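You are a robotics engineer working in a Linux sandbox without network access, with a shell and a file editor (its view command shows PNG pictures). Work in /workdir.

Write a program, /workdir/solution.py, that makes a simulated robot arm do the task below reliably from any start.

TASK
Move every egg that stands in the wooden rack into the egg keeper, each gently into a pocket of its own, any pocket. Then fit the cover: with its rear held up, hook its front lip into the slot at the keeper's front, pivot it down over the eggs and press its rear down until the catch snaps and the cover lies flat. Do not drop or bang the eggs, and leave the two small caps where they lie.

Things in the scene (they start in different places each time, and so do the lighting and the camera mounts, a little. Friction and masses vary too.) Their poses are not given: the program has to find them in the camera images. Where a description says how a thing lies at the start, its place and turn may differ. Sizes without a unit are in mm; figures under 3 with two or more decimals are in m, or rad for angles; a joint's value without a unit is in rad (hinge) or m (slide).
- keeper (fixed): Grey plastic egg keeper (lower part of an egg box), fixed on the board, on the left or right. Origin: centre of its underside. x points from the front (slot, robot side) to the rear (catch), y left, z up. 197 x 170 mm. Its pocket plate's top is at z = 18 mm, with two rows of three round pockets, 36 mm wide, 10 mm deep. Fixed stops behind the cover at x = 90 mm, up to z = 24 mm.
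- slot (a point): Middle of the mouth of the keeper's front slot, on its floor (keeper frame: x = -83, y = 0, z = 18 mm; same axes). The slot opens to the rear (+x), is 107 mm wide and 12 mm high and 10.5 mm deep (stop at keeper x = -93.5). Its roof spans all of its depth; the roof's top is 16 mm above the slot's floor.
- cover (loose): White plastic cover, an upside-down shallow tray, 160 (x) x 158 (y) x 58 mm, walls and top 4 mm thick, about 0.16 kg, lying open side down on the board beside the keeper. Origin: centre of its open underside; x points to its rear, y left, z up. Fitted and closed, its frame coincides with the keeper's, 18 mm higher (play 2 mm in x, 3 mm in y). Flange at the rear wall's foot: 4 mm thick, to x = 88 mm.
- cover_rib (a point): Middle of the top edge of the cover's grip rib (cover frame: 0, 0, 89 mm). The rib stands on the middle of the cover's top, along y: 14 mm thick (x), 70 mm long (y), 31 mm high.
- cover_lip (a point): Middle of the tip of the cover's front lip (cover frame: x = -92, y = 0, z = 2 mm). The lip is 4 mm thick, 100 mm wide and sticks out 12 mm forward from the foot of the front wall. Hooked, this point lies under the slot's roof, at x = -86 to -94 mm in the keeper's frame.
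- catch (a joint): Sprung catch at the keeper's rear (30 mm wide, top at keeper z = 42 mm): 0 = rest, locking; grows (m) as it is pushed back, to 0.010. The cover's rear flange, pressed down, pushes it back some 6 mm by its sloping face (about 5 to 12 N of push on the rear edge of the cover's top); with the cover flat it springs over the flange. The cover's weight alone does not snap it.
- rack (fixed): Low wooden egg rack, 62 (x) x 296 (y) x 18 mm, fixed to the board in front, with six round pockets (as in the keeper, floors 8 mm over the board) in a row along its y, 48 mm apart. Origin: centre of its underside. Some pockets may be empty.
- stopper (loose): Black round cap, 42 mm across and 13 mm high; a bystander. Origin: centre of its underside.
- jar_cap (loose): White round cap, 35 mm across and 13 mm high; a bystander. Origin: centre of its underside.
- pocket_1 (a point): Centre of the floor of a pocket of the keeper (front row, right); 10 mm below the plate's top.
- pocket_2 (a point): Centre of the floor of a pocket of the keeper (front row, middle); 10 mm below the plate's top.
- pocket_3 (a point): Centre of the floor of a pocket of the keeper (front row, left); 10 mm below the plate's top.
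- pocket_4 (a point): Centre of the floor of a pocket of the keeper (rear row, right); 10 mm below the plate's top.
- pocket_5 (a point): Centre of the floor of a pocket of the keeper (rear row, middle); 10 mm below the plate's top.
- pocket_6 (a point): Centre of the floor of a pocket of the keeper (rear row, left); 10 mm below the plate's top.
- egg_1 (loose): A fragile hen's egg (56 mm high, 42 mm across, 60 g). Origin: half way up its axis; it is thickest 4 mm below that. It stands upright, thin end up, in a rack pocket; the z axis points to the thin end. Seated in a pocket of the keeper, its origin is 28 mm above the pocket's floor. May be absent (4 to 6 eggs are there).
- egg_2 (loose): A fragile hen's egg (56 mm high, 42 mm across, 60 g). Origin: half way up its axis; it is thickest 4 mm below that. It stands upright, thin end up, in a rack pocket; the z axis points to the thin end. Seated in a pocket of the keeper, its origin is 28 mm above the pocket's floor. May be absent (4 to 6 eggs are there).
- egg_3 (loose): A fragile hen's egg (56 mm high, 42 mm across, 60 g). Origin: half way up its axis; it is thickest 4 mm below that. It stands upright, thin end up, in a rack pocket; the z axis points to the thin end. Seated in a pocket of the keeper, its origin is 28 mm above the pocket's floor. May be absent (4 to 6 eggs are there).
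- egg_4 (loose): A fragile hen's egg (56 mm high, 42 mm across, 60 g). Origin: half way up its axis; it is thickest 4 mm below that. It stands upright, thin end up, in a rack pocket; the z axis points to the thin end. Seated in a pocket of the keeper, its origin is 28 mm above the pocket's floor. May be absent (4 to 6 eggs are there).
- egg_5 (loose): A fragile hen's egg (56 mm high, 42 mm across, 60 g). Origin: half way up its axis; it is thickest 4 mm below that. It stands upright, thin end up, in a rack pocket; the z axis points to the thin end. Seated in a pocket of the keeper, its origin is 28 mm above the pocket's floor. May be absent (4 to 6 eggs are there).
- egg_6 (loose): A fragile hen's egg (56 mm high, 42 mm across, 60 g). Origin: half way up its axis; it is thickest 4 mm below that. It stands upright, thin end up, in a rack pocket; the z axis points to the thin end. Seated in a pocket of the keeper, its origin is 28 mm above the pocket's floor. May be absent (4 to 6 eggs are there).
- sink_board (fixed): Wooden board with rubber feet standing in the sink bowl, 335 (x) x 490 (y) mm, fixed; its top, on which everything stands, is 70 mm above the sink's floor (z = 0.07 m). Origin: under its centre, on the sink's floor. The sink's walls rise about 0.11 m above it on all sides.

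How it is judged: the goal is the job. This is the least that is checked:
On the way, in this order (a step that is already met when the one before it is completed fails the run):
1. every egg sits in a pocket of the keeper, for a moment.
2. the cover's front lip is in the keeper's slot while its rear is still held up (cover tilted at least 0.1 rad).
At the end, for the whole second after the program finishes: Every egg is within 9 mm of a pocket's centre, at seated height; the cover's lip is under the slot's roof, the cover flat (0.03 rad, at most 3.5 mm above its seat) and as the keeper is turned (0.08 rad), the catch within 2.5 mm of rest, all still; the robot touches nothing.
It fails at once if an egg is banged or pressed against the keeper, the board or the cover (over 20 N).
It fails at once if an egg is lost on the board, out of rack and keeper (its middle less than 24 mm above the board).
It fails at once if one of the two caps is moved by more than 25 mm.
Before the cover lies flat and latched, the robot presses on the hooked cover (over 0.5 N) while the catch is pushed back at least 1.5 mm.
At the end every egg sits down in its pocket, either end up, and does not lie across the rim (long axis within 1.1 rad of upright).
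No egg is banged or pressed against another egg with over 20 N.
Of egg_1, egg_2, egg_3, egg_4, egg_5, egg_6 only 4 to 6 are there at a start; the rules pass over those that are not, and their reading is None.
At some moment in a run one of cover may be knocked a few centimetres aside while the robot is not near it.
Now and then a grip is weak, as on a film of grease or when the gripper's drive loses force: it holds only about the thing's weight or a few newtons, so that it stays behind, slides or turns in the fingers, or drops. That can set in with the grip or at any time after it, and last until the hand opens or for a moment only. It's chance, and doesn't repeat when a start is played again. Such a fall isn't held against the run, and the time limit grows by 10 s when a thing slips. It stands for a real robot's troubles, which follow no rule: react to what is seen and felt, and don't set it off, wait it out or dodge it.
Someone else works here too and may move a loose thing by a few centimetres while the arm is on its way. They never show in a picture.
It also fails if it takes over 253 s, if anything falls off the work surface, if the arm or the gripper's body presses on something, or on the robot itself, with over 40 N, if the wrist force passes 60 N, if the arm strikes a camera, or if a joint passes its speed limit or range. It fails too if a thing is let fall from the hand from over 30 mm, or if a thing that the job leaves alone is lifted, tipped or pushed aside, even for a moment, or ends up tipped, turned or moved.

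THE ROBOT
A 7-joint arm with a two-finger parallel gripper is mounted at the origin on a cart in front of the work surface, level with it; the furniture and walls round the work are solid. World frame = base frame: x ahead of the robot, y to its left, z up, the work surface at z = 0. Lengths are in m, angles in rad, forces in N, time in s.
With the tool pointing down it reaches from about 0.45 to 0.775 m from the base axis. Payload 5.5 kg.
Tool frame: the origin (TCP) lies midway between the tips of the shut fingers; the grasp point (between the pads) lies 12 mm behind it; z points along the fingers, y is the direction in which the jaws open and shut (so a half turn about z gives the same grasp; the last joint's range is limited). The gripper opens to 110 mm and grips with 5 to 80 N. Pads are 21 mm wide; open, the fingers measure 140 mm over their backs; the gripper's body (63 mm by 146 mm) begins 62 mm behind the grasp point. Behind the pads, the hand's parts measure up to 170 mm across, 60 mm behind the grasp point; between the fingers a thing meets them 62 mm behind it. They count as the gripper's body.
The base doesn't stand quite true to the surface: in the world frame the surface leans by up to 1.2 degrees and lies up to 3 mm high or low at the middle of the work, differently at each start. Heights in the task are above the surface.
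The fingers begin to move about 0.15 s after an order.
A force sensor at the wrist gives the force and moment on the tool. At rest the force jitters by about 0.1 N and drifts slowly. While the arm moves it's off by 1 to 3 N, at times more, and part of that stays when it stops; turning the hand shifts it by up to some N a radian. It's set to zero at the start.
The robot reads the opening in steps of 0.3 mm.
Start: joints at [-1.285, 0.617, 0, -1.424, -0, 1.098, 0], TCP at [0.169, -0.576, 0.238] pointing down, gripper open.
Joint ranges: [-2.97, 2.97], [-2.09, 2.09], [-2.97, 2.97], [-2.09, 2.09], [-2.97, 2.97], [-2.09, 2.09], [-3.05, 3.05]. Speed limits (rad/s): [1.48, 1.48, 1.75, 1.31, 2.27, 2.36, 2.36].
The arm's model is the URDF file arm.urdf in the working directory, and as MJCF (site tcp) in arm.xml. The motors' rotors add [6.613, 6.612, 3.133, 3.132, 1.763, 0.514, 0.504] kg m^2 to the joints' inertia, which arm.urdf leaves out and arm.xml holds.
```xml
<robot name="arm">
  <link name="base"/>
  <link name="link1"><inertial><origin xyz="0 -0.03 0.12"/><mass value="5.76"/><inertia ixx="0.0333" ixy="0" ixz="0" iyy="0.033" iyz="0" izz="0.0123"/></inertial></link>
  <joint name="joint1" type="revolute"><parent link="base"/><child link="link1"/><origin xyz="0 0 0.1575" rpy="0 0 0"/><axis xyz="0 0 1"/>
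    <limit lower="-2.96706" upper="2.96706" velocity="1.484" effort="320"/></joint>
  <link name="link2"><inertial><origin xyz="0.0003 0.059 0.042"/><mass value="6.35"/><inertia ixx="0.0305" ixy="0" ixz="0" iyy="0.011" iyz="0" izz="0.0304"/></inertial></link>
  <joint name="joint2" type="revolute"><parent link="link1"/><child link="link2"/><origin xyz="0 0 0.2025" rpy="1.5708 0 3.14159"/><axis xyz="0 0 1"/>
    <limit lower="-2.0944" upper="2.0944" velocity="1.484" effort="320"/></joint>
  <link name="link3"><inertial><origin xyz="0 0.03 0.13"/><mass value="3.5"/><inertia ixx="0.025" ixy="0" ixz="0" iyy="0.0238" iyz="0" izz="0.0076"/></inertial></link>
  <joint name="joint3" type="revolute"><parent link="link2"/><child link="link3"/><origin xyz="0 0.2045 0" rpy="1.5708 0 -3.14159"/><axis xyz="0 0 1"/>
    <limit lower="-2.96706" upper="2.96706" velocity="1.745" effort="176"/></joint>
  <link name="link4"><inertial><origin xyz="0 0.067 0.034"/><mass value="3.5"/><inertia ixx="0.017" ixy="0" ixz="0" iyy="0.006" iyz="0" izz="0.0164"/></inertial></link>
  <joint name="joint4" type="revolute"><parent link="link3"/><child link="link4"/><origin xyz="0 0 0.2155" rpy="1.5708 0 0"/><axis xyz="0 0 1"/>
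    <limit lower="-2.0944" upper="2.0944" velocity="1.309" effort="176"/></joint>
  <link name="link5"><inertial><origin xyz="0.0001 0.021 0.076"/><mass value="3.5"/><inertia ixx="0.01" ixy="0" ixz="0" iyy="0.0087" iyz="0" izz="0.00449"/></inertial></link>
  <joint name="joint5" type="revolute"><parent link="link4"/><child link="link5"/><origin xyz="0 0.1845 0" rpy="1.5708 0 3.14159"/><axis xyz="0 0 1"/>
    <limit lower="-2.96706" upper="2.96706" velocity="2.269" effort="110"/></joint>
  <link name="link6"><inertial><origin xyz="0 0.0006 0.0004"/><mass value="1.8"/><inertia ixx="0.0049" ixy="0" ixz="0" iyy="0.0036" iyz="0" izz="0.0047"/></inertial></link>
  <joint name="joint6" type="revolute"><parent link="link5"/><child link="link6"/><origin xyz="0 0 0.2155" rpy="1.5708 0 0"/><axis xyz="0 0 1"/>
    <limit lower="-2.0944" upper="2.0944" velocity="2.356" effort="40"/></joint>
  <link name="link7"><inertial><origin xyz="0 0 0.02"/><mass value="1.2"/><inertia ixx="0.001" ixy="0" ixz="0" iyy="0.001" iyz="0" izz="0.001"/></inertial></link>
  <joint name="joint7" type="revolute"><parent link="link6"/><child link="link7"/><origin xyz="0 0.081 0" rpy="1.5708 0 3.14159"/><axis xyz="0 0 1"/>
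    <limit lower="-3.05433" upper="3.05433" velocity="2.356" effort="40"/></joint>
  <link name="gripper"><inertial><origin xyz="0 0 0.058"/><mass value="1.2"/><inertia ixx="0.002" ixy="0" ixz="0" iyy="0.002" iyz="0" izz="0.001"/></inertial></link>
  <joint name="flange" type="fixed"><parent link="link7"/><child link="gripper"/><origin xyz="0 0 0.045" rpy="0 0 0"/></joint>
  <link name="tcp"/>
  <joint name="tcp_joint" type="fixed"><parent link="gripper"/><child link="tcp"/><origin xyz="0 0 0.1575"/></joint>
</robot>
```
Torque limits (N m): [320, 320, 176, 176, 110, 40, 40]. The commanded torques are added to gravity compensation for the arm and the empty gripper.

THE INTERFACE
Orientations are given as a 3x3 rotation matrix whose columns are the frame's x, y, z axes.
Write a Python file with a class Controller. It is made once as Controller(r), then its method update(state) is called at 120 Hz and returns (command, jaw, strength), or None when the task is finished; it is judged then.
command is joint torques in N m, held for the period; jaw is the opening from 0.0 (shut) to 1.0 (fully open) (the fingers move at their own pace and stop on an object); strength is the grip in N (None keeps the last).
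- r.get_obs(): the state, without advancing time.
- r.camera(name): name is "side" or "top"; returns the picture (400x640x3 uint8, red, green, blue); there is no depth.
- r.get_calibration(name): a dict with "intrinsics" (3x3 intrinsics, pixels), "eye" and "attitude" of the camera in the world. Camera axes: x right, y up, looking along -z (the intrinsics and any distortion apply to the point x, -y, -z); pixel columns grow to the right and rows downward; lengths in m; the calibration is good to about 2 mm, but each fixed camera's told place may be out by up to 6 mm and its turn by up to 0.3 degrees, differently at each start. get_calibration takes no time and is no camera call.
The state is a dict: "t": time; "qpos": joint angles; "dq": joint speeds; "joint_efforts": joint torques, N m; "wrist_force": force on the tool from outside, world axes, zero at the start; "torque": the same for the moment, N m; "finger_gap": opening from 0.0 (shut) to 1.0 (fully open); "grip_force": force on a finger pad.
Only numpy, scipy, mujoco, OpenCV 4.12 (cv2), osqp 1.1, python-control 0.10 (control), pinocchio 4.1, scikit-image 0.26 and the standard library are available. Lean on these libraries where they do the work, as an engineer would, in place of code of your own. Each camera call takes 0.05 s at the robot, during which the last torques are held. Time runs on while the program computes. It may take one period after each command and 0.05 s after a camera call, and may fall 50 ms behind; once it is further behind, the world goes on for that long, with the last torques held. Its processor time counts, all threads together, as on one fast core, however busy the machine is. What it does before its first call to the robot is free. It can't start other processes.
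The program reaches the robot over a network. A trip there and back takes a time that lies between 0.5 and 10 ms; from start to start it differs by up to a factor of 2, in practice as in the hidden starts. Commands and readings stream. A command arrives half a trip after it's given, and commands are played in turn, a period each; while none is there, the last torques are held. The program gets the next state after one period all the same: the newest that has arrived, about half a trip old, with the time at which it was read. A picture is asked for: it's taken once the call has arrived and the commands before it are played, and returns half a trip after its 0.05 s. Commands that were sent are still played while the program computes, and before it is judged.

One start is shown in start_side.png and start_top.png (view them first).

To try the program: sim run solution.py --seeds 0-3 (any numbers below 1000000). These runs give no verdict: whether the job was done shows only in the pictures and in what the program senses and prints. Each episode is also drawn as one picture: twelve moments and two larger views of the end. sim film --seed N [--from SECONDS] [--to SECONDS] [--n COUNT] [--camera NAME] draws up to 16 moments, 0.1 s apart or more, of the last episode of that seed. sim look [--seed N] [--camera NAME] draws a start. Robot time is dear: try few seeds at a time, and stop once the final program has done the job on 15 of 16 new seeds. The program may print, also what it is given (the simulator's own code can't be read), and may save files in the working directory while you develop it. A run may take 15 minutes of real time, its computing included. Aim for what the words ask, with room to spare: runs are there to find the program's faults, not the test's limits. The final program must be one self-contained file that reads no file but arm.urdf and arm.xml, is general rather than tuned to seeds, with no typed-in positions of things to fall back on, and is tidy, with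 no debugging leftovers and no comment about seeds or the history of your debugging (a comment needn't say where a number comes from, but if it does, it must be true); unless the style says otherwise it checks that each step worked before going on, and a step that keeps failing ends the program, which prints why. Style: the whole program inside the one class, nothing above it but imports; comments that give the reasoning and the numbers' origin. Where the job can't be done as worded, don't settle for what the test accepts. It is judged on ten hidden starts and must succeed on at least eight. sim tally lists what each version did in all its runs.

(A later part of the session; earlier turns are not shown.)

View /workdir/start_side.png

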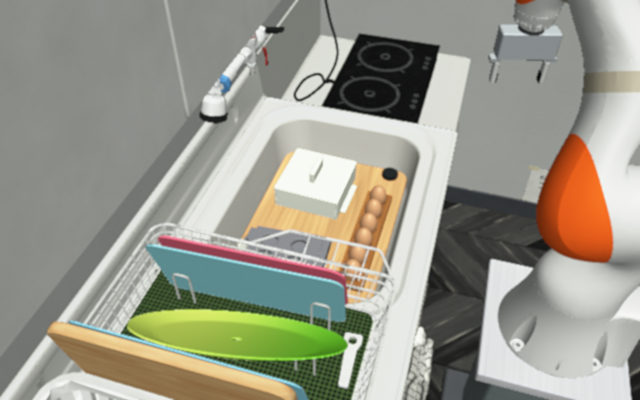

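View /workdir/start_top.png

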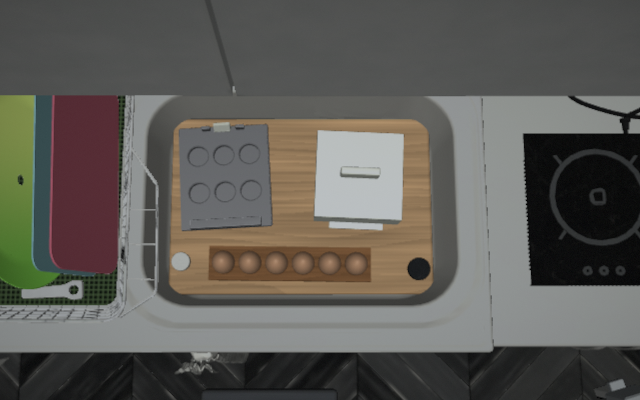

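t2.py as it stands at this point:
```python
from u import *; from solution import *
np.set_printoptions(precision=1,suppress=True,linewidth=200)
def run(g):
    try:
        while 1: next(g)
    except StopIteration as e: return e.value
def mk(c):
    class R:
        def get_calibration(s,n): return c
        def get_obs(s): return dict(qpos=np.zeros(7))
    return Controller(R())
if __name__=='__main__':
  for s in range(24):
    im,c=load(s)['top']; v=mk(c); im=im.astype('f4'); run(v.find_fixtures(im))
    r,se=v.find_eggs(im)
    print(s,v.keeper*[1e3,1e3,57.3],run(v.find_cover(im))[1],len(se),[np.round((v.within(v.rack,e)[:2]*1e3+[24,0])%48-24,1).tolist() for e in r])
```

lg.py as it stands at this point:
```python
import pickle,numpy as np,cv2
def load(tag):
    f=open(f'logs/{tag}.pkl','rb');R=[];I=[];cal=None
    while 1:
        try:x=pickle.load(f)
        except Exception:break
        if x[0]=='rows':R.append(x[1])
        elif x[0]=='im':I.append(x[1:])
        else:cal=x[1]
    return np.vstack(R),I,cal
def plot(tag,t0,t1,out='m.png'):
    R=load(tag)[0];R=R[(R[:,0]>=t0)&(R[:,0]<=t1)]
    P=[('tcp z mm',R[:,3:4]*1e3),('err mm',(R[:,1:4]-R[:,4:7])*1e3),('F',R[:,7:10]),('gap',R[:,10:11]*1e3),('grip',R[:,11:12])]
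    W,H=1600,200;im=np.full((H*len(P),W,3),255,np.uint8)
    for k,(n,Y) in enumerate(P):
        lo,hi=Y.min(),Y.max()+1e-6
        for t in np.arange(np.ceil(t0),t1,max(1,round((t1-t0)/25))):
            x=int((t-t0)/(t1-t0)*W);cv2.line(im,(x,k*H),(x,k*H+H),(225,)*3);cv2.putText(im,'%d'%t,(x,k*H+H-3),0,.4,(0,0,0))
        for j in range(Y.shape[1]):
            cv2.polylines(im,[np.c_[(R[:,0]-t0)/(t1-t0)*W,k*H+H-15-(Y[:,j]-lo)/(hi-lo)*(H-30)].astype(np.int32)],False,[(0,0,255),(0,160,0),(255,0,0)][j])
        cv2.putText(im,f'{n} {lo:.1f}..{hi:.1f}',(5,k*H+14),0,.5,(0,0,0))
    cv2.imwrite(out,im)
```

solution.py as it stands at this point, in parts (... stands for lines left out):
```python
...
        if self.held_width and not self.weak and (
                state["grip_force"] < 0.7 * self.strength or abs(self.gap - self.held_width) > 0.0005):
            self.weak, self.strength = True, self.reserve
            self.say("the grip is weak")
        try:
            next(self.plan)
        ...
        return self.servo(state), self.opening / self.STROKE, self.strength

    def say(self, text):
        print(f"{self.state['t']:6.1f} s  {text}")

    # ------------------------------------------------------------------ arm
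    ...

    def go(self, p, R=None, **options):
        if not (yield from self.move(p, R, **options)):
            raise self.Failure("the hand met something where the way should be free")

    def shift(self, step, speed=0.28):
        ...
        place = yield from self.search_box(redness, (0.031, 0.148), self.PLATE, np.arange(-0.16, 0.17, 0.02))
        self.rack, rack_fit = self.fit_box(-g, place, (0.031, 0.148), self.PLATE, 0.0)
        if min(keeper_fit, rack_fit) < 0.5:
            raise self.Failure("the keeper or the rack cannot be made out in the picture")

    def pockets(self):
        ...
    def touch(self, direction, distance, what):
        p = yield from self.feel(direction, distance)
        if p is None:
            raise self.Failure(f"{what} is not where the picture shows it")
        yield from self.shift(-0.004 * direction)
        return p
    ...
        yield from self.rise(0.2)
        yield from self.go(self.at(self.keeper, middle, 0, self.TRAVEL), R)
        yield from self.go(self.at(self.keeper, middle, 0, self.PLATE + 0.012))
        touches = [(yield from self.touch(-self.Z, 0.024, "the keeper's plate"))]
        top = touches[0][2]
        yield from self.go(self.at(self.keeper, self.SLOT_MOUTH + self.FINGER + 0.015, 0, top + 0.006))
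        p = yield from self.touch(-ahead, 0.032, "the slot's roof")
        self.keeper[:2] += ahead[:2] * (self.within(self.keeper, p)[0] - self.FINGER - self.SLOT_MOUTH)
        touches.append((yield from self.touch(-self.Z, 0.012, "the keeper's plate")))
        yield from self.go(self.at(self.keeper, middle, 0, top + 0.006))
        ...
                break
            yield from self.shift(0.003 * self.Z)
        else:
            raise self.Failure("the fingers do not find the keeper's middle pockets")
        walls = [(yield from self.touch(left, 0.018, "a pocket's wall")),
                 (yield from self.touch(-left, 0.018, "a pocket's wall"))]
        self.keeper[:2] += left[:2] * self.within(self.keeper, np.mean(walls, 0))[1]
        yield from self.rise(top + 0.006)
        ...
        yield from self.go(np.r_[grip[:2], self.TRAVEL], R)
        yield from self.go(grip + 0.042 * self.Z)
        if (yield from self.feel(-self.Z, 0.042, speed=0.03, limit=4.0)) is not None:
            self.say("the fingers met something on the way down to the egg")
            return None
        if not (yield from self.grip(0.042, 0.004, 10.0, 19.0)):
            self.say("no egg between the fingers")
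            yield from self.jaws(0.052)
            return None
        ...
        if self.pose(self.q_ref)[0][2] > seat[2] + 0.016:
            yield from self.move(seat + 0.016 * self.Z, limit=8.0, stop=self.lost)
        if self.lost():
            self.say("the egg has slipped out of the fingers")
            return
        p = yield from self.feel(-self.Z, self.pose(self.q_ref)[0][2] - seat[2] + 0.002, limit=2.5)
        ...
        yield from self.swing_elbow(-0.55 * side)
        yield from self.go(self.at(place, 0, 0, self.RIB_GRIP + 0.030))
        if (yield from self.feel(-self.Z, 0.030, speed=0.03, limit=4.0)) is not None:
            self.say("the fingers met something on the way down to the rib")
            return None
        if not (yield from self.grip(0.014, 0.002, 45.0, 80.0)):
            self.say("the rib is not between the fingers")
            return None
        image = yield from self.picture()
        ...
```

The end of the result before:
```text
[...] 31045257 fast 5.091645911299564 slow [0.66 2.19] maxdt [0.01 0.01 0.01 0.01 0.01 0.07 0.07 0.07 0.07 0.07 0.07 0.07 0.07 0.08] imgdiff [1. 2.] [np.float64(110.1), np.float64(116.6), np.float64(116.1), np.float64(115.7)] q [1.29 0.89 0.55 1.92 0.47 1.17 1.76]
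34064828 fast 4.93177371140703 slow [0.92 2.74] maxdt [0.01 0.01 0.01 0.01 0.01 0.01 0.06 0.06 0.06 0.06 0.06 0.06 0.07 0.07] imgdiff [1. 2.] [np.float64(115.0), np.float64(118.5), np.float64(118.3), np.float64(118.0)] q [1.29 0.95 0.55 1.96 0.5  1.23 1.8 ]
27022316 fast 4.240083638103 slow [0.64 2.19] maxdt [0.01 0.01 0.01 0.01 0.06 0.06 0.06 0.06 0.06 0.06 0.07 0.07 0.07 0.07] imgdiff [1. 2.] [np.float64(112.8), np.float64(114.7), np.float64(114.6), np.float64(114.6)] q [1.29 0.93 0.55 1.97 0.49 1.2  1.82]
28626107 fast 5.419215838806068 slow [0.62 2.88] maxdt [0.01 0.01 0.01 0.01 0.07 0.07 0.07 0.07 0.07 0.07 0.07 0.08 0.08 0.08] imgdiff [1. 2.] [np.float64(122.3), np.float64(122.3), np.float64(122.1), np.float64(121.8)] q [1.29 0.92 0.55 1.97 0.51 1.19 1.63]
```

```bash
cd /workdir; cp solution.py v1.py; cat > solution.py <<'E'
import cv2
import mujoco
import numpy as np
from scipy import ndimage


class Controller:
    """Moves the eggs from the rack into the keeper, then hooks and latches the cover.

    The top camera finds everything, but its told pose may be out by a centimetre at the
    board, so the fingers first feel out the fixed keeper and correct it. After that the
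    program looks, does the one thing that is due, and looks again; a knock or a slip
    simply shows up in the next picture.

    The job is a generator that yields once per control period. Lengths are in metres in
    the board frame: near the world's axes, with z = 0 on the board's top. A "place" is
    (x, y, yaw) on the board.
    """

    DT = 1 / 120
    X, Y, Z = np.eye(3)

    # From the task's description.
    SPEED_LIMITS = np.array([1.48, 1.48, 1.75, 1.31, 2.27, 2.36, 2.36])
    STROKE = 0.110
    FINGER = 0.015                  # thickness: (140 - 110) / 2
    BOARD_HALF = (0.1675, 0.245)
    RACK_HALF = (0.031, 0.148)
    PLATE = 0.018                   # top of the keeper's plate, and of the rack
    PITCH = 0.048                   # along the rack; the pictures show the same in the keeper
    SLOT_MOUTH = -0.083
    EGG_RADIUS = 0.021
    EGG_WAIST = 0.032               # of a seated egg: pocket floor 8 + 24
    COVER_HALF = (0.080, 0.079)
    COVER_TOP = 0.058
    LIP = 0.092                     # from the cover's middle to the tip of its lip
    RIB = 0.014

    # Measured on the keeper, in pictures and by touch.
    KEEPER_HALF = (0.096, 0.084)    # the plate's outline as the camera sees it
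    POCKET_ROWS = (0.040, -0.030)

    RIB_GRIP = 0.064                # fingertips 6 mm over the cover's top: 25 mm of rib held
    TRAVEL = 0.150                  # fingertips 40 mm over the sink's rim

    class Failure(Exception):
        """A step that cannot be made to work; the message says why."""

    def __init__(self, r):
        self.model = mujoco.MjModel.from_xml_path("arm.xml")
        self.model.opt.gravity[:] = 0       # the robot compensates gravity itself
        self.data = mujoco.MjData(self.model)
        self.r = r
        self.calibration = r.get_calibration("top")
        self.set_frame(np.eye(3), np.array([0, 0, 0.07]))
        self.q_ref = np.array(r.get_obs()["qpos"])
        self.q_last, self.v_last = self.q_ref.copy(), np.zeros(7)
        self.integral = np.zeros(7)
        self.force = np.zeros(3)
        self.opening, self.strength = self.STROKE, 20.0
        self.held_width, self.weak, self.reserve = None, False, 0.0
        self.plan = self.job()

    def update(self, state):
        self.state = state
        self.tcp = self.pose(state["qpos"])[0]
        self.gap = state["finger_gap"] * self.STROKE
        self.force = self.force + 0.4 * (state["wrist_force"] @ self.axes - self.force)
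        self.watch_grip()
        try:
            next(self.plan)
        except StopIteration:
            return None
        except self.Failure as why:
            self.say(f"giving up: {why}")
            return None
        return self.servo(), self.opening / self.STROKE, self.strength

    def say(self, text):
        print(f"{self.state['t']:6.1f} s  {text}")

    # ------------------------------------------------------------------ the job

    def job(self):
        image = yield from self.picture()
        yield from self.find_fixtures(image)
        total = len(self.find_eggs(image)[0])
        if total < 4:
            raise self.Failure(f"only {total} eggs can be seen in the rack")
        yield from self.calibrate(image)
        backdrop, most_seated, idle, cover_tries, pressed = image, -1, 0, 0, False
        while True:
            yield from self.park()
            image = yield from self.picture()
            if pressed and self.cover_is_closed(image):
                self.say(f"done: {total} eggs in the keeper, cover latched")
                return
            pressed = False
            cover, flat = yield from self.find_cover(image)
            if cover_tries > 4:
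                raise self.Failure("the cover could not be fitted in five tries")
            # After two misses the cover is laid down afresh even if it looks flat.
            if cover_tries and (not flat or cover_tries == 2):
                cover_tries += 1
                yield from self.retrieve_cover(cover)
                continue

            racked, seated, tumbled = self.find_eggs(image)
            standing = racked + list(seated.values())
            if len(seated) == total:
                cover_tries += 1
                pressed = yield from self.fit_cover(cover)
                continue
            idle = 0 if len(seated) > most_seated else idle + 1
            most_seated = max(most_seated, len(seated))
            if idle > 4:
                raise self.Failure("five tries in a row seated no egg")
            if len(standing) >= total:
                backdrop = image
            elif not tumbled:
                tumbled = [self.find_stray_egg(image, backdrop, standing, cover)]
            free = [p for i, p in enumerate(self.pockets()) if i not in seated]
            if tumbled:
                egg, axis = tumbled[0]
                pocket = min(free, key=lambda p: np.linalg.norm(p - egg))
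                yield from self.right_egg(egg, axis, pocket, standing, cover)
            else:
                egg = min(racked, key=lambda e: abs(e[1] - self.keeper[1]))
                yield from self.move_egg(egg, free[0])

    # -------------------------------------------------------------- calibration

    def calibrate(self, image):
        """Feel the keeper's true place and the board's lean, and correct the camera."""
        ahead, left = self.turn(self.keeper[2] * self.Z).T[:2]
        middle = np.mean(self.POCKET_ROWS)
        self.opening = 0.0
        yield from self.rise(0.2)
        yield from self.go(self.at(self.keeper, middle, 0, self.TRAVEL), self.hand(self.keeper[2]))
        # 12 mm covers the surface's 3 mm of height and its 1.2 degrees of lean.
        yield from self.go(self.at(self.keeper, middle, 0, self.PLATE + 0.012))
        plate = [(yield from self.touch(-self.Z, 0.024, "the keeper's plate"))]
        top = plate[0][2]

        # x: a finger's back against the slot's roof, from beyond the camera's 13 mm of doubt.
        yield from self.go(self.at(self.keeper, self.SLOT_MOUTH + self.FINGER + 0.015, 0, top + 0.006))
        p = yield from self.touch(-ahead, 0.032, "the slot's roof")
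        self.keeper[:2] += ahead[:2] * (self.within(self.keeper, p)[0] - self.FINGER - self.SLOT_MOUTH)
        plate.append((yield from self.touch(-self.Z, 0.012, "the keeper's plate")))

        # y: one finger in each middle pocket, where it has 6 mm of room to either side.
        yield from self.go(self.at(self.keeper, middle, 0, top + 0.006))
        yield from self.jaws(np.ptp(self.POCKET_ROWS) - self.FINGER)
        for y in (0, 0.008, -0.008, 0.015, -0.015):
            yield from self.go(self.at(self.keeper, middle, y, top + 0.003))
            if (yield from self.feel(-self.Z, 0.008)) is None:
                break
            yield from self.shift(0.003 * self.Z)
        else:
            raise self.Failure("the fingers do not find the keeper's middle pockets")
        walls = [(yield from self.touch(left, 0.018, "a pocket's wall")),
                 (yield from self.touch(-left, 0.018, "a pocket's wall"))]
        self.keeper[:2] += left[:2] * self.within(self.keeper, np.mean(walls, 0))[1]

        # Lean: two more points of the plate, on the side away from the sink's wall.
        yield from self.rise(top + 0.006)
        yield from self.jaws(0.0)
        for x in (middle, -0.060):
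            yield from self.go(self.at(self.keeper, x, -0.070 * self.keeper_side(), top + 0.005))
            plate.append((yield from self.touch(-self.Z, 0.012, "the keeper's plate")))
        centre = np.mean(plate, 0)
        normal = np.linalg.svd(plate - centre)[2][2]
        normal *= np.sign(normal[2])
        if abs((plate - centre) @ normal).max() > 0.0005:
            raise self.Failure("the points felt on the keeper's plate do not lie in a plane")
        axes = self.turn(np.cross(self.Z, normal))
        self.set_frame(axes, self.origin + centre - axes @ [*centre[:2], self.PLATE])
        yield from self.rise(self.TRAVEL)

        # What now separates the felt keeper from the seen one is the camera's error.
        felt = self.keeper
        yield from self.find_fixtures(image)
        error = np.r_[felt[:2] - self.keeper[:2], 0]
        self.eye, self.keeper, self.rack, self.board = (
            v + error for v in (self.eye, self.keeper, self.rack, self.board))
        self.say(f"camera corrected by {np.linalg.norm(error) * 1e3:.1f} mm; "
                 f"the board leans {np.degrees(np.arccos(normal[2])):.1f} degrees")

    def touch(self, direction, distance, what):
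        p = yield from self.feel(direction, distance)
        if p is None:
            raise self.Failure(f"{what} is not where the picture shows it")
        yield from self.shift(-0.004 * direction)
        return p

    # --------------------------------------------------------------------- eggs

    def keeper_side(self):
        return np.sign(self.keeper[1] - self.board[1])

    def pockets(self):
        """Waists of eggs seated in the keeper, in filling order: the sink's wall last."""
        return [self.at(self.keeper, x, self.keeper_side() * k * self.PITCH, self.EGG_WAIST)
                for k in (-1, 0, 1) for x in self.POCKET_ROWS]

    def move_egg(self, egg, pocket):
        # The jaws work along x, as neighbours are only 6 mm apart along y. The hand's body
        # reaches 73 mm each way and the sink's rim may be 60 mm from the egg, so the hand
        # leans away from it; 7.5 mm past the waist the lower fingertip still clears the rack.
        R, depth = self.hand(self.rack[2], forward=0.14), 0.0075
        x, y, _ = self.within(self.keeper, egg)
        if x > -0.141 and abs(y) < 0.080:
            # No room for a finger (43 mm) before the slot's block: stay over it, upright.
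            R, depth = self.hand(self.keeper[2]), -0.004
        if not (yield from self.pick_egg(egg + depth * R[:, 2], R, 0.068)):
            return
        # The dish rack's handle hangs 224 mm left of the board's middle, 183 mm above the
        # fingertips (triangulated). Leaning keeps the wrist's axis 67 mm from it.
        lean = max(pocket[1] - self.board[1] - 0.157, 0) / 0.183
        R = self.hand(self.keeper[2], right=lean)
        seat = pocket + depth * R[:, 2]
        start = self.pose(self.q_ref)[0]
        # Along the rack first, then in: the curve stays away from the cover's rib.
        yield from self.go(np.r_[seat[:2], start[2]], R, via=np.array([start[0], seat[1], start[2]]))
        yield from self.set_egg_down(seat)

    def pick_egg(self, grip, R, lift):
        """Grip an egg and lift it; if the grip proves weak, it goes back where it was."""
        self.opening = 0.052
        yield from self.go(np.r_[grip[:2], self.TRAVEL], R)
        yield from self.go(grip + 0.042 * self.Z)       # fingertips still over the egg's top
        if (yield from self.feel(-self.Z, 0.042, speed=0.03, limit=4.0)) is not None:
            self.say("the fingers met something on the way down to the egg")
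            return False
        # 10 N is ample for a 0.6 N egg, and the reserve stays under the 20 N that harms one.
        if not (yield from self.grip(2 * self.EGG_RADIUS, 0.005, 10.0, 19.0)):
            self.say("no egg between the fingers")
            yield from self.jaws(0.052)
            return False
        lifted = yield from self.move(grip + lift * self.Z, stop=lambda: self.weak)
        if not lifted:
            yield from self.set_egg_down(grip)
        return lifted

    def set_egg_down(self, seat):
        """Lower the egg until it is felt to stand (it may have slid down), and let go."""
        if self.tcp[2] > seat[2] + 0.018:
            yield from self.move(seat + 0.016 * self.Z, limit=8.0, stop=self.lost)
        if self.lost():
            self.say("the egg has slipped out of the fingers")
            return False
        yield from self.feel(-self.Z, self.tcp[2] - seat[2] + 0.002, limit=2.5)
        yield from self.jaws(self.held_width + 0.008)   # wider would touch the other row
        return True

    def right_egg(self, egg, axis, pocket, others, cover):
        """Stand a fallen egg up in a pocket.

        It is gripped across its waist with the hand leaning one way and set down with the
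        hand leaning the other. The sink leaves room for 0.5 rad each way at most, so a
        second grip in the pocket takes out the rest.
        """
        self.say("an egg has fallen over; standing it up")
        depth, leans = 0.006, np.linspace(-0.5, 0.5, 11)
        places = yield from self.free_hands(pocket, depth, [self.keeper[2]], leans, others, cover)
        for _ in range(3):
            # Of the two equal grasps, the one within the last joint's range.
            across = (np.arctan2(axis[1], axis[0]) - np.pi / 2 + 0.8) % np.pi - 0.8
            yaws = across + np.array([0, -0.3, 0.3])
            picks = yield from self.free_hands(egg, depth, yaws, leans, others, cover)
            if not picks or not places:
                raise self.Failure("a fallen egg lies where the hand cannot get at it")
            R_pick, R_place = max(((a, b) for a in picks for b in places),
                                  key=lambda R: abs((R[1] @ R[0].T @ axis)[2]))
            axis = R_place @ R_pick.T @ axis
            axis *= np.sign(axis[2])
            grip = egg + depth * R_pick[:, 2]
            if not (yield from self.pick_egg(grip, R_pick, 0.115 - grip[2])):
                return
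            egg = pocket + 0.007 * axis * [1, 1, 0]     # its lower end over the pocket's middle
            seat = egg + depth * R_place[:, 2]
            yield from self.go(np.r_[seat[:2], 0.115], R_place, speed=0.15)
            if not (yield from self.set_egg_down(seat)):
                return
            # Upright enough, or so flat that it may roll: either way the camera is next.
            if not 0.3 < np.arccos(axis[2]) < 0.9:
                return
            yield from self.rise(self.TRAVEL)

    def free_hands(self, egg, depth, yaws, leans, others, cover):
        """The hand orientations in which the arm can reach the egg without touching anything."""
        def block(xs, ys, zs):
            return np.stack(np.meshgrid(xs, ys, zs), -1).reshape(-1, 3)

        angle = np.linspace(0, 2 * np.pi, 12, endpoint=False)
        ring = np.c_[np.cos(angle), np.sin(angle), 0 * angle]
        shape = np.r_[block([-0.012, 0, 0.012], [-0.042, -0.026, 0.026, 0.042], np.linspace(0, -0.06, 7)),
                      block([-0.034, 0, 0.034], np.linspace(-0.076, 0.076, 13), [-0.07, -0.11, -0.16]),
                      0.055 * ring - 0.19 * self.Z, 0.080 * ring - 0.28 * self.Z]   # fingers, body, wrist
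        free = []
        for R in (self.hand(yaw, right=lean) for yaw in yaws for lean in leans):
            tcp = egg + depth * R[:, 2]
            points = tcp + shape @ R.T
            if (points[:, 2] > self.heights(points, others, cover) + 0.001).all():
                q = self.joint_path(self.curve(tcp, R))[-1]
                # Inside the joints' ranges, and clear of the stretched wrist (joint 6 at 0).
                if (abs(q) < self.model.jnt_range[:, 1] - 0.06).all() and q[5] > 0.25:
                    free.append(R)
            yield
        return free

    def heights(self, points, eggs=(), cover=None):
        """Height of whatever stands under each point. The furniture was felt or triangulated."""
        def box(place, x0, x1, half_y):
            p = self.within(place, points)
            return (p[..., 0] > x0) & (p[..., 0] < x1) & (abs(p[..., 1]) < half_y)

        p = self.within(self.board, points)
        layers = [(~box(self.board, -0.185, 0.185, 0.262), 0.110),      # the sink's rim
                  (p[..., 1] > 0.22, 0.230), (p[..., 1] > 0.27, 0.350),  # dish rack: handle, load
                  (p[..., 0] > 0.20, 1.0),                              # tap and wall
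                  (box(self.rack, -0.08, 0.06, 1) & ~box(self.rack, -1, 1, 0.148), 0.015),  # caps
                  (box(self.rack, -0.031, 0.031, 0.148), self.PLATE),
                  (box(self.keeper, -0.0985, 0.0985, 0.085), self.PLATE),
                  (box(self.keeper, -0.0985, self.SLOT_MOUTH, 0.066), 0.034),
                  (box(self.keeper, 0.080, 0.0985, 0.042), 0.042)]      # catch and stops
        if cover is not None:
            layers += [(box(cover, -0.082, 0.082, 0.081), self.COVER_TOP),
                       (box(cover, -0.010, 0.010, 0.038), 0.089)]
        for egg in eggs:
            # The top of an egg: half an ellipsoid, 32 mm high, over its waist.
            out = np.linalg.norm((points - egg)[..., :2], axis=-1) / (self.EGG_RADIUS + 0.002)
            layers.append((out < 1, self.EGG_WAIST + 0.034 * np.sqrt(np.clip(1 - out ** 2, 0, 1))))
        return np.max([inside * height for inside, height in layers], axis=0)

    # -------------------------------------------------------------------- cover

    def fit_cover(self, place):
        """One try at the cover; True if it was felt to lie flat after the press."""
        held = yield from self.pick_cover(place)
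        if held is None:
            yield from self.jaws(0.044)
            return False
        if not (yield from self.hook_cover(held)):
            if self.lost():
                self.say("the cover has slipped out of the fingers")
            else:
                yield from self.put_cover_aside()
            return False
        yield from self.jaws(0.036)
        for _ in range(2):
            if (yield from self.press_cover()):
                return True
            self.say("the cover does not lie flat after the press")
        return False

    def pick_cover(self, place):
        """Lift the cover by its rib. Returns the TCP from the lip's tip, in the cover's axes."""
        self.opening = 0.044
        yield from self.go(self.at(place, 0, 0, self.TRAVEL), self.hand(place[2]))
        # The pads settle the cover's x and yaw, but not its y, and it may have been moved since
        # the picture. With the elbow swung aside the camera sees the edge nearer to itself.
        edge_side = 1 if place[1] < self.eye[1] + 0.05 else -1
        yield from self.swing_elbow(0.55 * edge_side)
        grip = self.at(place, 0, 0, self.RIB_GRIP)
        yield from self.go(grip + 0.030 * self.Z)
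        if (yield from self.feel(-self.Z, 0.030, speed=0.03, limit=4.0)) is not None:
            self.say("the fingers met something on the way down to the rib")
            return None
        if not (yield from self.grip(self.RIB, 0.002, 45.0, 80.0)):
            self.say("the rib is not between the fingers")
            return None
        image = yield from self.picture()
        edge = self.at(place, np.linspace(-0.07, 0, 15), edge_side * self.COVER_HALF[1], self.COVER_TOP)
        outward = np.tile(self.at((0, 0, place[2]), 0, edge_side, 0), (len(edge), 1))
        offsets, contrast = self.edges(image[..., 2].copy(), edge, outward, 0.008)
        offset = np.median(offsets)
        if np.mean((abs(offsets - offset) < 0.001) & (contrast > 4)) < 0.6 or abs(offset) > 0.004:
            self.say("the cover is not where it was seen")
            return None
        if not (yield from self.move(grip + 0.085 * self.Z, stop=lambda: self.weak)):
            if not self.lost():
                yield from self.feel(-self.Z, self.tcp[2] - grip[2] + 0.002, speed=0.025, limit=4.0)
            return None
        yield from self.swing_elbow(0.0)
        return np.array([self.LIP, -edge_side * offset, self.RIB_GRIP])

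    def cover_pose(self, held, x, z, tilt):
        """The hand's pose that puts the lip's tip at keeper x, z over the plate, rear up by tilt."""
        R = self.turn(self.keeper[2] * self.Z) @ self.turn(-tilt * self.Y)
        return (self.at(self.keeper, x, 0, self.PLATE + z) + R @ held,
                self.hand(self.keeper[2], forward=-tilt))

    def hook_cover(self, held):
        """Stand the lip on the plate, slide it into the slot and pivot down onto the catch."""
        # At 0.25 rad the flange is 20 mm over the catch, and the lip goes 8 mm into the slot
        # before the front wall meets the roof. Coming down 4 mm behind the mouth leaves
        # 12 mm between that wall and the front eggs.
        tilt, entry = 0.25, self.SLOT_MOUTH + 0.004
        ahead = self.turn(self.keeper[2] * self.Z)[:, 0]
        if not (yield from self.move(*self.cover_pose(held, entry, 0.066, tilt), speed=0.15, stop=self.lost)):
            return False
        p = yield from self.feel(-self.Z, 0.058, speed=0.03, limit=4.0)
        if p is None:
            p = yield from self.feel(-self.Z, 0.011, limit=2.5)
        # An early touch means the rib has slid down in the fingers; none, that it slides up.
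        sag = 0.0 if p is None else p[2] - self.cover_pose(held, entry, 0, tilt)[0][2]
        if self.lost() or sag > 0.012:
            self.say("the lip did not come down on the keeper's plate")
            return False
        held = held + sag / np.cos(tilt) * self.Z
        yield from self.shift(0.002 * self.Z)
        yield from self.feel(-ahead, 0.015 + sag * np.tan(tilt), limit=2.5)
        x = entry + (self.tcp - self.cover_pose(held, entry, 0, tilt)[0]) @ ahead
        if self.lost() or x > -0.088:       # hooked is -86 to -94 mm
            self.say("the lip did not go into the slot")
            yield from self.shift((entry - x) * ahead)
            return False
        self.say(f"lip {(self.SLOT_MOUTH - x) * 1e3:.1f} mm into the slot")
        x = max(x + 0.0008, -self.LIP)      # just off the roof
        yield from self.move(*self.cover_pose(held, x, 0.001, tilt), limit=np.inf)
        # The cover comes to rest on the catch's slope at about 0.075 rad (felt).
        tare = self.force
        for u in self.ramp(2.5):
            self.aim(*self.cover_pose(held, x, 0.001, tilt + u * (0.075 - tilt)))
            yield
            if np.linalg.norm(self.force - tare) > 6.0:
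                break
        return True

    def press_cover(self):
        """Press the rear of the cover's top with shut fingers; True if it then stays flat."""
        # Leaning towards the robot keeps the wrist off the tap. The near finger's outer edge
        # is then the lowest and presses 15 mm in from the cover's rear edge.
        lean = 0.15
        flat = self.PLATE + self.COVER_TOP + self.FINGER * np.sin(lean)
        yield from self.rise(0.140)
        self.opening = 0.0
        yield from self.go(self.at(self.keeper, 0.080, 0, 0.140), self.hand(self.keeper[2], forward=-lean))
        yield from self.move(self.at(self.keeper, 0.080, 0, flat + 0.026), limit=8.0)
        # The catch has a stiff spot of about 20 N, 7 mm above flat (felt). Only there is
        # that much force allowed; anything met higher up could be an egg.
        for height, limit in ((0.012, 10.0), (0.001, 35.0), (-0.003, 12.0)):
            distance = self.pose(self.q_ref)[0][2] - flat - height
            if (yield from self.feel(-self.Z, distance, limit=limit)) is not None:
                break
        # Unlatched, the cover would ride back up the catch's slope: let go and feel again.
        yield from self.shift(0.010 * self.Z)
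        p = yield from self.feel(-self.Z, 0.014, limit=2.5)
        return p is not None and abs(p[2] - flat) < 0.002

    def retrieve_cover(self, place):
        """Pick up a cover that lies askew, at an unknown height, and lay it flat on the board."""
        self.say("laying the cover down afresh")
        # On the keeper its lip may be in the slot: then it is tilted and drawn out backwards.
        on_keeper = np.linalg.norm(place[:2] - self.keeper[:2]) < 0.03
        R = self.hand(place[2], forward=-0.2 * on_keeper)
        self.opening = 0.064
        yield from self.go(self.at(place, 0, 0, 0.175), R)
        # Wide jaws allow for the doubt about the rib's place, narrow ones get deeper on a slope.
        for opening in (0.064, 0.030):
            yield from self.jaws(opening)
            yield from self.feel(-self.Z, self.tcp[2] - self.COVER_TOP, speed=0.025, limit=4.0)
            yield from self.shift(0.004 * self.Z)
        # A light grip first: squaring the cover up in the pads may lever it onto the eggs.
        if not (yield from self.grip(self.RIB + 0.002, 0.005, 15.0, 80.0)):
            self.say("the rib is not between the fingers")
            yield from self.jaws(0.064)
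            return
        self.held_width = None      # the gap changes while the cover settles
        if on_keeper:
            yield from self.move(self.tcp + self.at((0, 0, place[2]), 0.011, 0, 0.003), limit=10.0)
        if not (yield from self.move(self.tcp + 0.025 * self.Z, speed=0.04, limit=10.0)):
            self.say("the cover is stuck")
            yield from self.jaws(0.044)
        elif (yield from self.grip(self.RIB, 0.002, 45.0, 80.0)):
            yield from self.put_cover_aside()

    def put_cover_aside(self):
        """Lay the held cover on the half of the board that the keeper leaves free."""
        spot = self.at(self.board, 0.050, -0.135 * self.keeper_side(), 0.185)
        yield from self.go(np.r_[self.tcp[:2], max(self.tcp[2], spot[2])], speed=0.1)
        yield from self.go(spot, self.hand(self.board[2]), speed=0.15)
        if (yield from self.move(spot - 0.075 * self.Z, limit=8.0, stop=self.lost)):
            yield from self.feel(-self.Z, 0.052, speed=0.02, limit=6.0)
        yield from self.jaws(0.044)

    # ------------------------------------------------------------------- vision

    def picture(self):
        yield from self.wait(0.15)      # at rest, since the torques are held meanwhile
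        return self.r.camera("top").astype(np.float32)

    def find_fixtures(self, image):
        """Places of the board (the largest patch of wood), the grey keeper and the reddish rack."""
        r, g, b = cv2.split(image)
        wood = ((r - b) / (r + g + b + 1) > 0.08) & (g > b)
        labels = ndimage.label(ndimage.binary_opening(wood))[0]
        pixels = np.argwhere(labels == np.bincount(labels[labels > 0]).argmax())[:, ::-1]
        rays = np.c_[pixels, np.ones(len(pixels))] @ np.linalg.inv(self.calibration["intrinsics"]).T
        rays = rays * [1, -1, -1] @ self.view.T
        xy = self.eye[:2] - rays[:, :2] * self.eye[2] / rays[:, 2:]
        self.board, _ = self.fit_box(r - b, np.r_[(xy.min(0) + xy.max(0)) / 2, 0], self.BOARD_HALF, 0.0, 0.0)

        cover = yield from self.search_cover(b)
        white = self.disc(b, self.at(cover, 0.045, 0, self.COVER_TOP), 0.02)
        grey = (~wood & (b < 0.85 * white)).astype(np.float32)
        place = yield from self.search_box(grey, self.KEEPER_HALF, self.PLATE, np.arange(-0.24, 0.25, 0.04))
        self.keeper, keeper_fit = self.fit_box(b - r, place, self.KEEPER_HALF, self.PLATE, 0.0)

        redness = np.clip((r - g) / (r + g + 1), 0.1, 0.3)
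        place = yield from self.search_box(redness, self.RACK_HALF, self.PLATE, np.arange(-0.16, 0.17, 0.02))
        self.rack, rack_fit = self.fit_box(-g, place, self.RACK_HALF, self.PLATE, 0.0)
        if min(keeper_fit, rack_fit) < 0.5:
            raise self.Failure("the keeper or the rack cannot be made out in the picture")

    def search_cover(self, blue):
        """White stands out best from wood in the blue channel."""
        return (yield from self.search_box(blue, self.COVER_HALF, self.COVER_TOP, np.arange(-0.72, 0.73, 0.06)))

    def find_cover(self, image):
        """The cover's place, and whether it lies flat on the board."""
        blue = image[..., 2].copy()
        rough = yield from self.search_cover(blue)
        place, fit = self.fit_box(blue, rough, self.COVER_HALF, self.COVER_TOP, self.COVER_TOP)
        under = self.heights(self.at(place, *self.grid(0.076, 0.076, 0.004), 0))
        if fit > 0.6 and under.max() < self.PLATE:
            return place, True
        # Propped up on something, it looks larger: take the height that fits best.
        fits = []
        for z in self.COVER_TOP + np.arange(0, 0.07, 0.01):
            start = rough + np.r_[(self.eye - rough)[:2] * (z - self.COVER_TOP) / self.eye[2], 0]
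            fits.append(self.fit_box(blue, start, self.COVER_HALF, z, z))
            yield
        return max(fits, key=lambda f: f[1])[0], False

    def cover_is_closed(self, image):
        """Whether the cover's top is seen on the keeper, within its play plus 2 mm."""
        z = self.PLATE + self.COVER_TOP
        place, fit = self.fit_box(image[..., 2].copy(), self.keeper, self.COVER_HALF, z, z)
        x, y, _ = self.within(self.keeper, place)
        return fit > 0.5 and abs(x) < 0.004 and abs(y) < 0.005 and abs(place[2] - self.keeper[2]) < 0.06

    def find_eggs(self, image):
        """Eggs upright in the rack, upright in the keeper (by pocket), and fallen over in either."""
        r, g, b = cv2.split(image)
        racked, seated, tumbled = [], {}, []
        pale = b / (r + 1)
        margin = self.at(self.rack, np.array([[-0.025], [0.025]]), np.arange(-2, 3) * self.PITCH, self.PLATE)
        rack_pale, rack_blue = np.median(self.sample(pale, margin)), np.median(self.sample(b, margin))
        for k in np.arange(6) - 2.5:
            p = self.at(self.rack, 0, k * self.PITCH, self.EGG_WAIST)
            # An egg is typically 0.13 paler and 60 % bluer than the rack, scoring 2; a hole scores 0.
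            paler, bluer = self.disc(pale, p, 0.012) - rack_pale, self.disc(b, p, 0.012) / rack_blue - 1
            if paler / 0.13 + bluer / 0.6 > 0.75:
                egg, axis = self.fit_egg(pale, p)
                if axis[2]:
                    racked.append(egg)
                else:
                    tumbled.append((egg, axis))
        warm = (r - b) / (r + b + 1)        # about 0.25 on an egg, 0 on the keeper
        for i, p in enumerate(self.pockets()):
            if self.disc(warm, p, 0.012) > 0.13:
                egg, axis = self.fit_egg(warm, p)
                if axis[2] and np.linalg.norm(egg - p) < 0.008:
                    seated[i] = egg
                else:
                    tumbled.append((egg, axis))
        return racked, seated, tumbled

    def find_stray_egg(self, image, backdrop, standing, cover):
        """A dropped egg: a patch of egg colour that was not there before."""
        shade = image / (image[..., :1] + 1)
        colour = np.median([self.disc(shade, egg, 0.012) for egg in standing], axis=0)
        exposure = np.median((image + 1) / (backdrop + 1), axis=(0, 1))
        new = (abs(image - exposure * backdrop).max(2) > 6) & (abs(shade - colour).max(2) < 0.05)
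        patch = cv2.GaussianBlur(ndimage.binary_closing(new).astype(np.float32), (3, 3), 0)
        spots = self.at(self.board, *self.grid(0.18, 0.26, 0.002), self.EGG_WAIST)
        score = ndimage.uniform_filter(self.sample(patch, spots), 19)
        for egg in standing:
            score[np.linalg.norm(spots - egg, axis=-1) < 0.03] = 0
        if score.max() < 0.5:
            raise self.Failure("an egg was dropped and cannot be found")
        p = spots[np.unravel_index(score.argmax(), score.shape)]
        z = self.heights(p, cover=cover) + self.EGG_RADIUS
        return self.fit_egg(patch, self.eye + (p - self.eye) * (z - self.eye[2]) / (p[2] - self.eye[2]))

    def fit_egg(self, channel, p):
        """An egg's middle and long axis, from its outline: round when upright, oval when lying."""
        angle = np.linspace(0, 2 * np.pi, 40, endpoint=False)
        n = np.c_[np.cos(angle), np.sin(angle), 0 * angle]
        A = np.c_[n[:, :2], np.ones(40), np.cos(2 * angle), np.sin(2 * angle)]
        shape = np.array([self.EGG_RADIUS + 0.001, 0, 0])
        for reach in (0.009, 0.006, 0.004, 0.003):
            outline = p + (A[:, 2:] @ shape)[:, None] * n
            step, _ = self.robust_step(A, *self.edges(channel, outline, n, reach))
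            p, shape = p + [*step[:2], 0], shape + step[2:]
        if np.hypot(*shape[1:]) < 0.002:    # lying flat gives (28 - 21) / 2 = 3.5 mm
            return p, self.Z
        return p, self.turn(np.arctan2(shape[2], shape[1]) / 2 * self.Z)[:, 0] * [1, 1, 0]

    def search_box(self, channel, half, z, yaws):
        """Rough place of the rectangle at height z that is brightest against its surroundings."""
        gx, gy = self.grid(0.215, 0.295, 0.003)
        view = self.sample(channel, self.at((*self.board[:2], 0), gx, gy, z))
        cells = self.at((0, 0, 0), *self.grid(half[0] + 0.036, half[1] + 0.036, 0.003), 0)
        best, place = -np.inf, None
        for yaw in yaws:
            out = (abs(self.within((0, 0, yaw), cells)[..., :2]) - half).max(-1)
            inner, outer = (out < 0) & (out > -0.010), (out > 0) & (out < 0.008)
            score = cv2.filter2D(view, -1, (inner / inner.sum() - outer / outer.sum()).astype(np.float32))
            i = np.unravel_index(score.argmax(), score.shape)
            if score[i] > best:
                best, place = score[i], np.array([self.board[0] + gx[i], self.board[1] + gy[i], yaw])
            yield       # keeps the servo running
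        return place

    def fit_box(self, channel, place, half, z_far, z_near):
        """Refine a rectangle's place on its edges; also returns the share of them that agree.

        Sides that face the camera show their edge at z_near, the others at z_far.
        """
        u = np.linspace(-0.85, 0.85, 24)
        one = np.ones_like(u)
        xy = np.r_[np.c_[one, u], np.c_[-one, u], np.c_[u, one], np.c_[u, -one]] * half
        outward = np.repeat([[1, 0], [-1, 0], [0, 1], [0, -1]], len(u), 0)
        for reach in (0.007, 0.004, 0.003, 0.003):
            n = self.at((0, 0, place[2]), *outward.T, 0.0)
            p = self.at(place, *xy.T, z_far)
            p[((self.eye - p) * n).sum(1) > 0, 2] = z_near
            A = np.c_[n[:, :2], np.cross(p - [*place[:2], 0], n)[:, 2]]
            step, agreement = self.robust_step(A, *self.edges(channel, p, n, reach))
            place = place + step
        return place, agreement

    def edges(self, channel, points, normals, reach):
        """How far along each normal the channel falls most steeply, and by how much per 0.5 mm."""
        s = np.arange(-reach, reach + 1e-6, 0.0005)
        drop = -np.diff(self.sample(channel, points[:, None] + s[:, None] * normals[:, None]), axis=1)
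        weight = np.maximum(drop - 0.5 * drop.max(1, keepdims=True), 0) + 1e-9
        return weight @ (s[1:] - 0.00025) / weight.sum(1), drop.max(1)

    @staticmethod
    def robust_step(A, offsets, contrast):
        """Least squares that discounts faint edges and misfits beyond 1 mm (half a pixel)."""
        trust = np.clip(contrast / max(np.median(contrast), 1e-6), 0, 1) ** 2
        step = np.zeros(A.shape[1])
        for _ in range(5):
            w = np.sqrt(trust / (1 + ((offsets - A @ step) / 0.001) ** 2))
            step = np.linalg.lstsq(A * w[:, None], offsets * w, rcond=None)[0]
        return step, np.mean((abs(offsets - A @ step) < 0.0015) & (trust > 0.1))

    def sample(self, channel, points):
        """The picture's values where a 2-D array of points appears."""
        uv = ((points - self.eye) @ self.view * [1, -1, -1]) @ self.calibration["intrinsics"].T
        uv = (uv[..., :2] / uv[..., 2:]).astype(np.float32)
        return cv2.remap(channel, uv, None, cv2.INTER_LINEAR, borderMode=cv2.BORDER_REPLICATE)

    def disc(self, channel, p, radius):
        gx, gy = self.grid(radius, radius, 0.002)
        values = self.sample(channel, self.at((*p[:2], 0), gx, gy, p[2]))
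        return np.median(values[np.hypot(gx, gy) <= radius], axis=0)

    # ----------------------------------------------------------------- geometry

    def set_frame(self, axes, origin):
        """Set the board frame, given in the world, and express the camera in it."""
        self.axes, self.origin = axes, origin
        self.eye = (self.calibration["eye"] - origin) @ axes
        self.view = axes.T @ self.calibration["attitude"]

    @staticmethod
    def at(place, x, y, z):
        """From a thing's own frame to the board's."""
        c, s = np.cos(place[2]), np.sin(place[2])
        return np.stack(np.broadcast_arrays(place[0] + c * x - s * y, place[1] + s * x + c * y, z), -1)

    def within(self, place, p):
        """From the board's frame to a thing's own."""
        return self.at((0, 0, -place[2]), p[..., 0] - place[0], p[..., 1] - place[1], p[..., 2])

    @staticmethod
    def grid(half_x, half_y, step):
        nx, ny = round(half_x / step), round(half_y / step)
        return np.mgrid[-nx:nx + 1, -ny:ny + 1] * step

    @staticmethod
    def turn(vector):
        return cv2.Rodrigues(np.asarray(vector, float))[0]

    def hand(self, yaw, forward=0.0, right=0.0):
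        """Fingers down, jaws along the yawed x, the hand leaning forward and to the right."""
        down = np.array([[0.0, 1, 0], [1, 0, 0], [0, 0, -1]])
        return self.turn(yaw * self.Z) @ self.turn(forward * self.Y) @ self.turn(right * self.X) @ down

    # ------------------------------------------------------------------ gripper

    def jaws(self, opening):
        self.opening, self.held_width = opening, None
        yield from self.wait(0.25)      # the fingers start 0.15 s late
        for _ in range(20):
            before = self.gap
            yield from self.wait(0.1)
            if abs(self.gap - before) < 0.0002:
                break

    def grip(self, width, tolerance, strength, reserve):
        """Shut the fingers; True if they stop on something of the given width."""
        self.strength, self.reserve, self.weak = strength, reserve, False
        yield from self.jaws(0.0)
        if abs(self.gap - width) < tolerance:
            self.held_width = self.gap
        return self.held_width is not None

    def watch_grip(self):
        """Squeeze harder if the pads lose force or the gap moves by two of its 0.3 mm steps."""
        if self.held_width and not self.weak and (
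                self.state["grip_force"] < 0.7 * self.strength or abs(self.gap - self.held_width) > 0.0005):
            self.weak, self.strength = True, self.reserve
            self.say("the grip is weak")

    def lost(self):
        return self.gap < self.held_width - 0.005

    # ------------------------------------------------------------------- motion

    def wait(self, seconds):
        for _ in range(round(seconds / self.DT)):
            yield

    def ramp(self, seconds):
        """Minimum-jerk progress from 0 to 1, one value per period."""
        u = np.linspace(0, 1, int(seconds / self.DT) + 2)[1:]
        return u ** 3 * (10 - 15 * u + 6 * u * u)

    def curve(self, p, R=None, via=None):
        """The pose as a function of progress, from here to (p, R), bent towards via."""
        p0, R0 = self.pose(self.q_ref)
        spin = np.zeros(3) if R is None else cv2.Rodrigues(R @ R0.T)[0].ravel()
        via = (p0 + p) / 2 if via is None else via
        return lambda u: ((1 - u) ** 2 * p0 + 2 * u * (1 - u) * via + u * u * p, self.turn(u * spin) @ R0)

    def joint_path(self, curve):
        """Joint angles at the start of a move and at twelve equal times along it."""
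        qs = [self.q_ref]
        for u in self.ramp(11.5 * self.DT):
            qs.append(self.solve(*curve(u), qs[-1]))
        return np.array(qs)

    def move(self, p, R=None, speed=0.28, limit=12.0, via=None, stop=None):
        """A smooth move; False if cut short. Free moves show up to 6 N at the wrist."""
        curve = self.curve(p, R, via)
        length = np.linalg.norm(p - curve(0)[0])
        # No joint over 72 % of its speed limit; 2.6 sqrt(length) holds the hand to 0.85 m/s^2.
        for_joints = 12 * (abs(np.diff(self.joint_path(curve), axis=0)) / self.SPEED_LIMITS).max() / 0.72
        tare = self.force
        for u in self.ramp(max(for_joints, length / speed, 2.6 * length ** 0.5, 0.25)):
            self.aim(*curve(u))
            yield
            if np.linalg.norm(self.force - tare) > limit or (stop and stop()):
                return False
        return True

    def go(self, p, R=None, **options):
        if not (yield from self.move(p, R, **options)):
            raise self.Failure("the hand met something where the way should be free")

    def shift(self, step):
        """A move out of a contact, whose vanishing force must not stop it."""
        yield from self.move(self.pose(self.q_ref)[0] + step, limit=np.inf)

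    def rise(self, height):
        rest = height - self.pose(self.q_ref)[0][2]
        if rest > 0.0005:
            yield from self.shift(rest * self.Z)

    def feel(self, direction, distance, speed=0.010, limit=3.0):
        """Creep until something pushes back; returns the TCP there, or None if nothing does."""
        yield from self.wait(0.1)
        p, R = self.pose(self.q_ref)
        tare, done, v = self.force, 0.0, 0.0
        while done < distance:
            # Ramps of 0.15 m/s^2 at both ends: the sensor also feels the hand's inertia.
            v = min(v + 0.15 * self.DT, speed, (0.3 * (distance - done)) ** 0.5 + 0.002)
            done += v * self.DT
            self.aim(p + done * direction, R)
            yield
            push = self.force - tare
            against = -push @ direction
            if against > limit or np.linalg.norm(push + against * direction) > 2 * limit + 2:
                return self.tcp
        return None

    def swing_elbow(self, angle):
        """Turn joint 3 (positive: elbow to the right) while the hand stays put."""
        p, R = self.pose(self.q_ref)
        start = self.q_ref[2]
        for u in self.ramp(0.1 + 2.4 * abs(angle - start)):
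            self.q_ref[2] = start + u * (angle - start)
            self.aim(p, R)
            yield

    def park(self):
        """Swing the arm to the right, out of the camera's view of the board."""
        yield from self.rise(self.TRAVEL)
        yield from self.swing_elbow(0.0)
        yield from self.go(np.array([0.33, -0.36, 0.18]), self.hand(0))

    # ---------------------------------------------------------------------- arm

    def pose(self, q):
        self.data.qpos[:] = q
        mujoco.mj_kinematics(self.model, self.data)
        return ((self.data.site_xpos[0] - self.origin) @ self.axes,
                self.axes.T @ self.data.site_xmat[0].reshape(3, 3))

    def solve(self, p, R, q):
        """Newton inverse kinematics from the nearby q; joint 3, the spare one, is kept."""
        free = [0, 1, 3, 4, 5, 6]
        q, J = q.copy(), np.zeros((6, 7))
        for _ in range(2):
            p0, R0 = self.pose(q)
            mujoco.mj_comPos(self.model, self.data)
            mujoco.mj_jacSite(self.model, self.data, J[:3], J[3:], 0)
            error = np.r_[self.axes @ (p - p0), self.axes @ cv2.Rodrigues(R @ R0.T)[0].ravel()]
            q[free] += np.linalg.solve(J[:, free], error)
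        return q

    def aim(self, p, R):
        self.q_ref = self.solve(p, R, self.q_ref)

    def servo(self):
        """Computed torque at 20 rad/s, damping 0.8: slow enough for up to 20 ms of delay.

        The integral takes out friction and the load. The feed-forward is clipped so that a
        sudden stop on contact gives no kick.
        """
        v = (self.q_ref - self.q_last) / self.DT
        a = np.clip((v - self.v_last) / self.DT, -8, 8)
        self.q_last, self.v_last = self.q_ref.copy(), v
        error = self.q_ref - self.state["qpos"]
        self.integral = np.clip(self.integral + 1200 * error * self.DT, -6, 6)
        self.data.qpos[:], self.data.qvel[:] = self.state["qpos"], v
        self.data.qacc[:] = a + 400 * error + 32 * (v - self.state["dq"]) + self.integral
        mujoco.mj_inverse(self.model, self.data)
        return self.data.qfrc_inverse.copy()
E
cat > t3.py <<'E'
from t2 import *; import lg,glob
el=[]
orig=Controller.robust_step
for s in range(24):
    im,c=load(s)['top']; v=mk(c); im=im.astype('f4'); run(v.find_fixtures(im))
    r,se,t=v.find_eggs(im); d=np.array([(v.within(v.rack,e)[:2]*1e3+[24,0])%48-24 for e in r])
    print(s,run(v.find_cover(im))[1],len(r),len(se),len(t),abs(d).max(0),end=' | ')
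print()
for f in sorted(glob.glob('logs/*.pkl')):
    R,I,c=lg.load(f[5:-4]); v=mk(c); o=[]
    for t,im,d in I[1:]:
        v.__dict__.update(d); im=im.astype('f4'); r,se,tu=v.find_eggs(im)
        o.append((len(r),len(se),len(tu),run(v.find_cover(im))[1],bool(v.cover_is_closed(im))))
    print(f,o)
E
python t3.py
```

```text
0 True 6 0 0 [0.2 0.6] | 1 True 6 0 0 [0.6 0.2] | 2 True 5 0 0 [0.3 0.7] | 3 True 4 0 0 [0.4 0.1] | 4 False 5 0 0 [0.6 0.5] | 5 True 4 0 0 [0.2 0.8] | 6 True 5 0 0 [0.6 0.9] | 7 True 5 0 0 [0.2 0.6] | 8 True 6 0 0 [0.7 0.7] | 9 True 4 0 0 [0.9 0.9] | 10 True 6 0 0 [0.4 0.6] | 11 False 4 0 0 [0.4 0.9] | 12 True 5 0 0 [0.2 0.2] | 13 True 4 0 0 [0.3 0.6] | 14 True 6 0 0 [0.2 0.4] | 15 True 4 0 0 [0.3 0.4] | 16 True 6 0 0 [0.6 1. ] | 17 True 5 0 0 [0.6 0.4] | 18 True 6 0 0 [0.5 0.8] | 19 True 5 0 0 [0.2 0.2] | 20 True 5 0 0 [0.6 0.8] | 21 True 4 0 0 [0.7 1.1] | 22 True 5 0 0 [0.5 0.8] | 23 False 6 0 0 [0.2 1.2] | 
logs/27022316.pkl [(6, 0, 0, True, False), (5, 1, 0, True, False), (4, 2, 0, True, False), (3, 3, 0, True, False), (2, 4, 0, True, False), (1, 5, 0, True, False), (0, 6, 0, True, False), (0, 6, 0, True, False), (0, 6, 2, False, False)]
logs/28626107.pkl [(6, 0, 0, True, True), (5, 1, 0, True, True), (4, 2, 0, True, True), (3, 3, 0, True, True), (2, 4, 0, True, True), (1, 5, 0, True, True), (0, 6, 0, True, True), (0, 6, 0, True, True), (0, 6, 1, False, True)]
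logs/30409403.pkl [(5, 0, 0, True, True), (4, 1, 0, True, True), (3, 2, 0, True, True), (2, 3, 0, True, False), (1, 4, 0, True, True), (0, 5, 0, True, False), (0, 5, 0, True, True), (0, 5, 0, False, True)]
logs/31045257.pkl [(5, 0, 0, True, False), (4, 1, 0, True, False), (3, 2, 0, True, False), (2, 3, 0, True, False), (1, 4, 0, True, False), (0, 5, 0, True, False), (0, 5, 0, True, False), (1, 5, 1, True, False)]
logs/32358548.pkl [(6, 0, 0, True, False), (5, 1, 0, True, False), (4, 2, 0, True, False), (3, 3, 0, True, False), (2, 4, 0, True, False), (1, 5, 0, True, False), (0, 6, 0, True, False), (0, 6, 0, True, False), (0, 6, 0, False, False), (0, 6, 0, True, False), (0, 6, 0, False, False), (0, 6, 0, True, False), (0, 6, 0, False, False), (0, 6, 0, True, False), (0, 6, 0, False, False)]
logs/34064828.pkl [(4, 0, 0, True, False), (3, 1, 0, True, False), (2, 2, 0, True, False), (1, 3, 0, True, False), (0, 4, 0, True, False), (0, 4, 0, True, False), (0, 4, 1, True, False)]
logs/34619662.pkl [(6, 0, 0, True, True), (5, 1, 0, True, True), (4, 2, 0, True, True), (3, 3, 0, True, True), (2, 4, 0, True, True), (1, 5, 0, True, True), (0, 6, 0, True, True), (0, 6, 0, True, True), (0, 6, 1, False, True)]
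```

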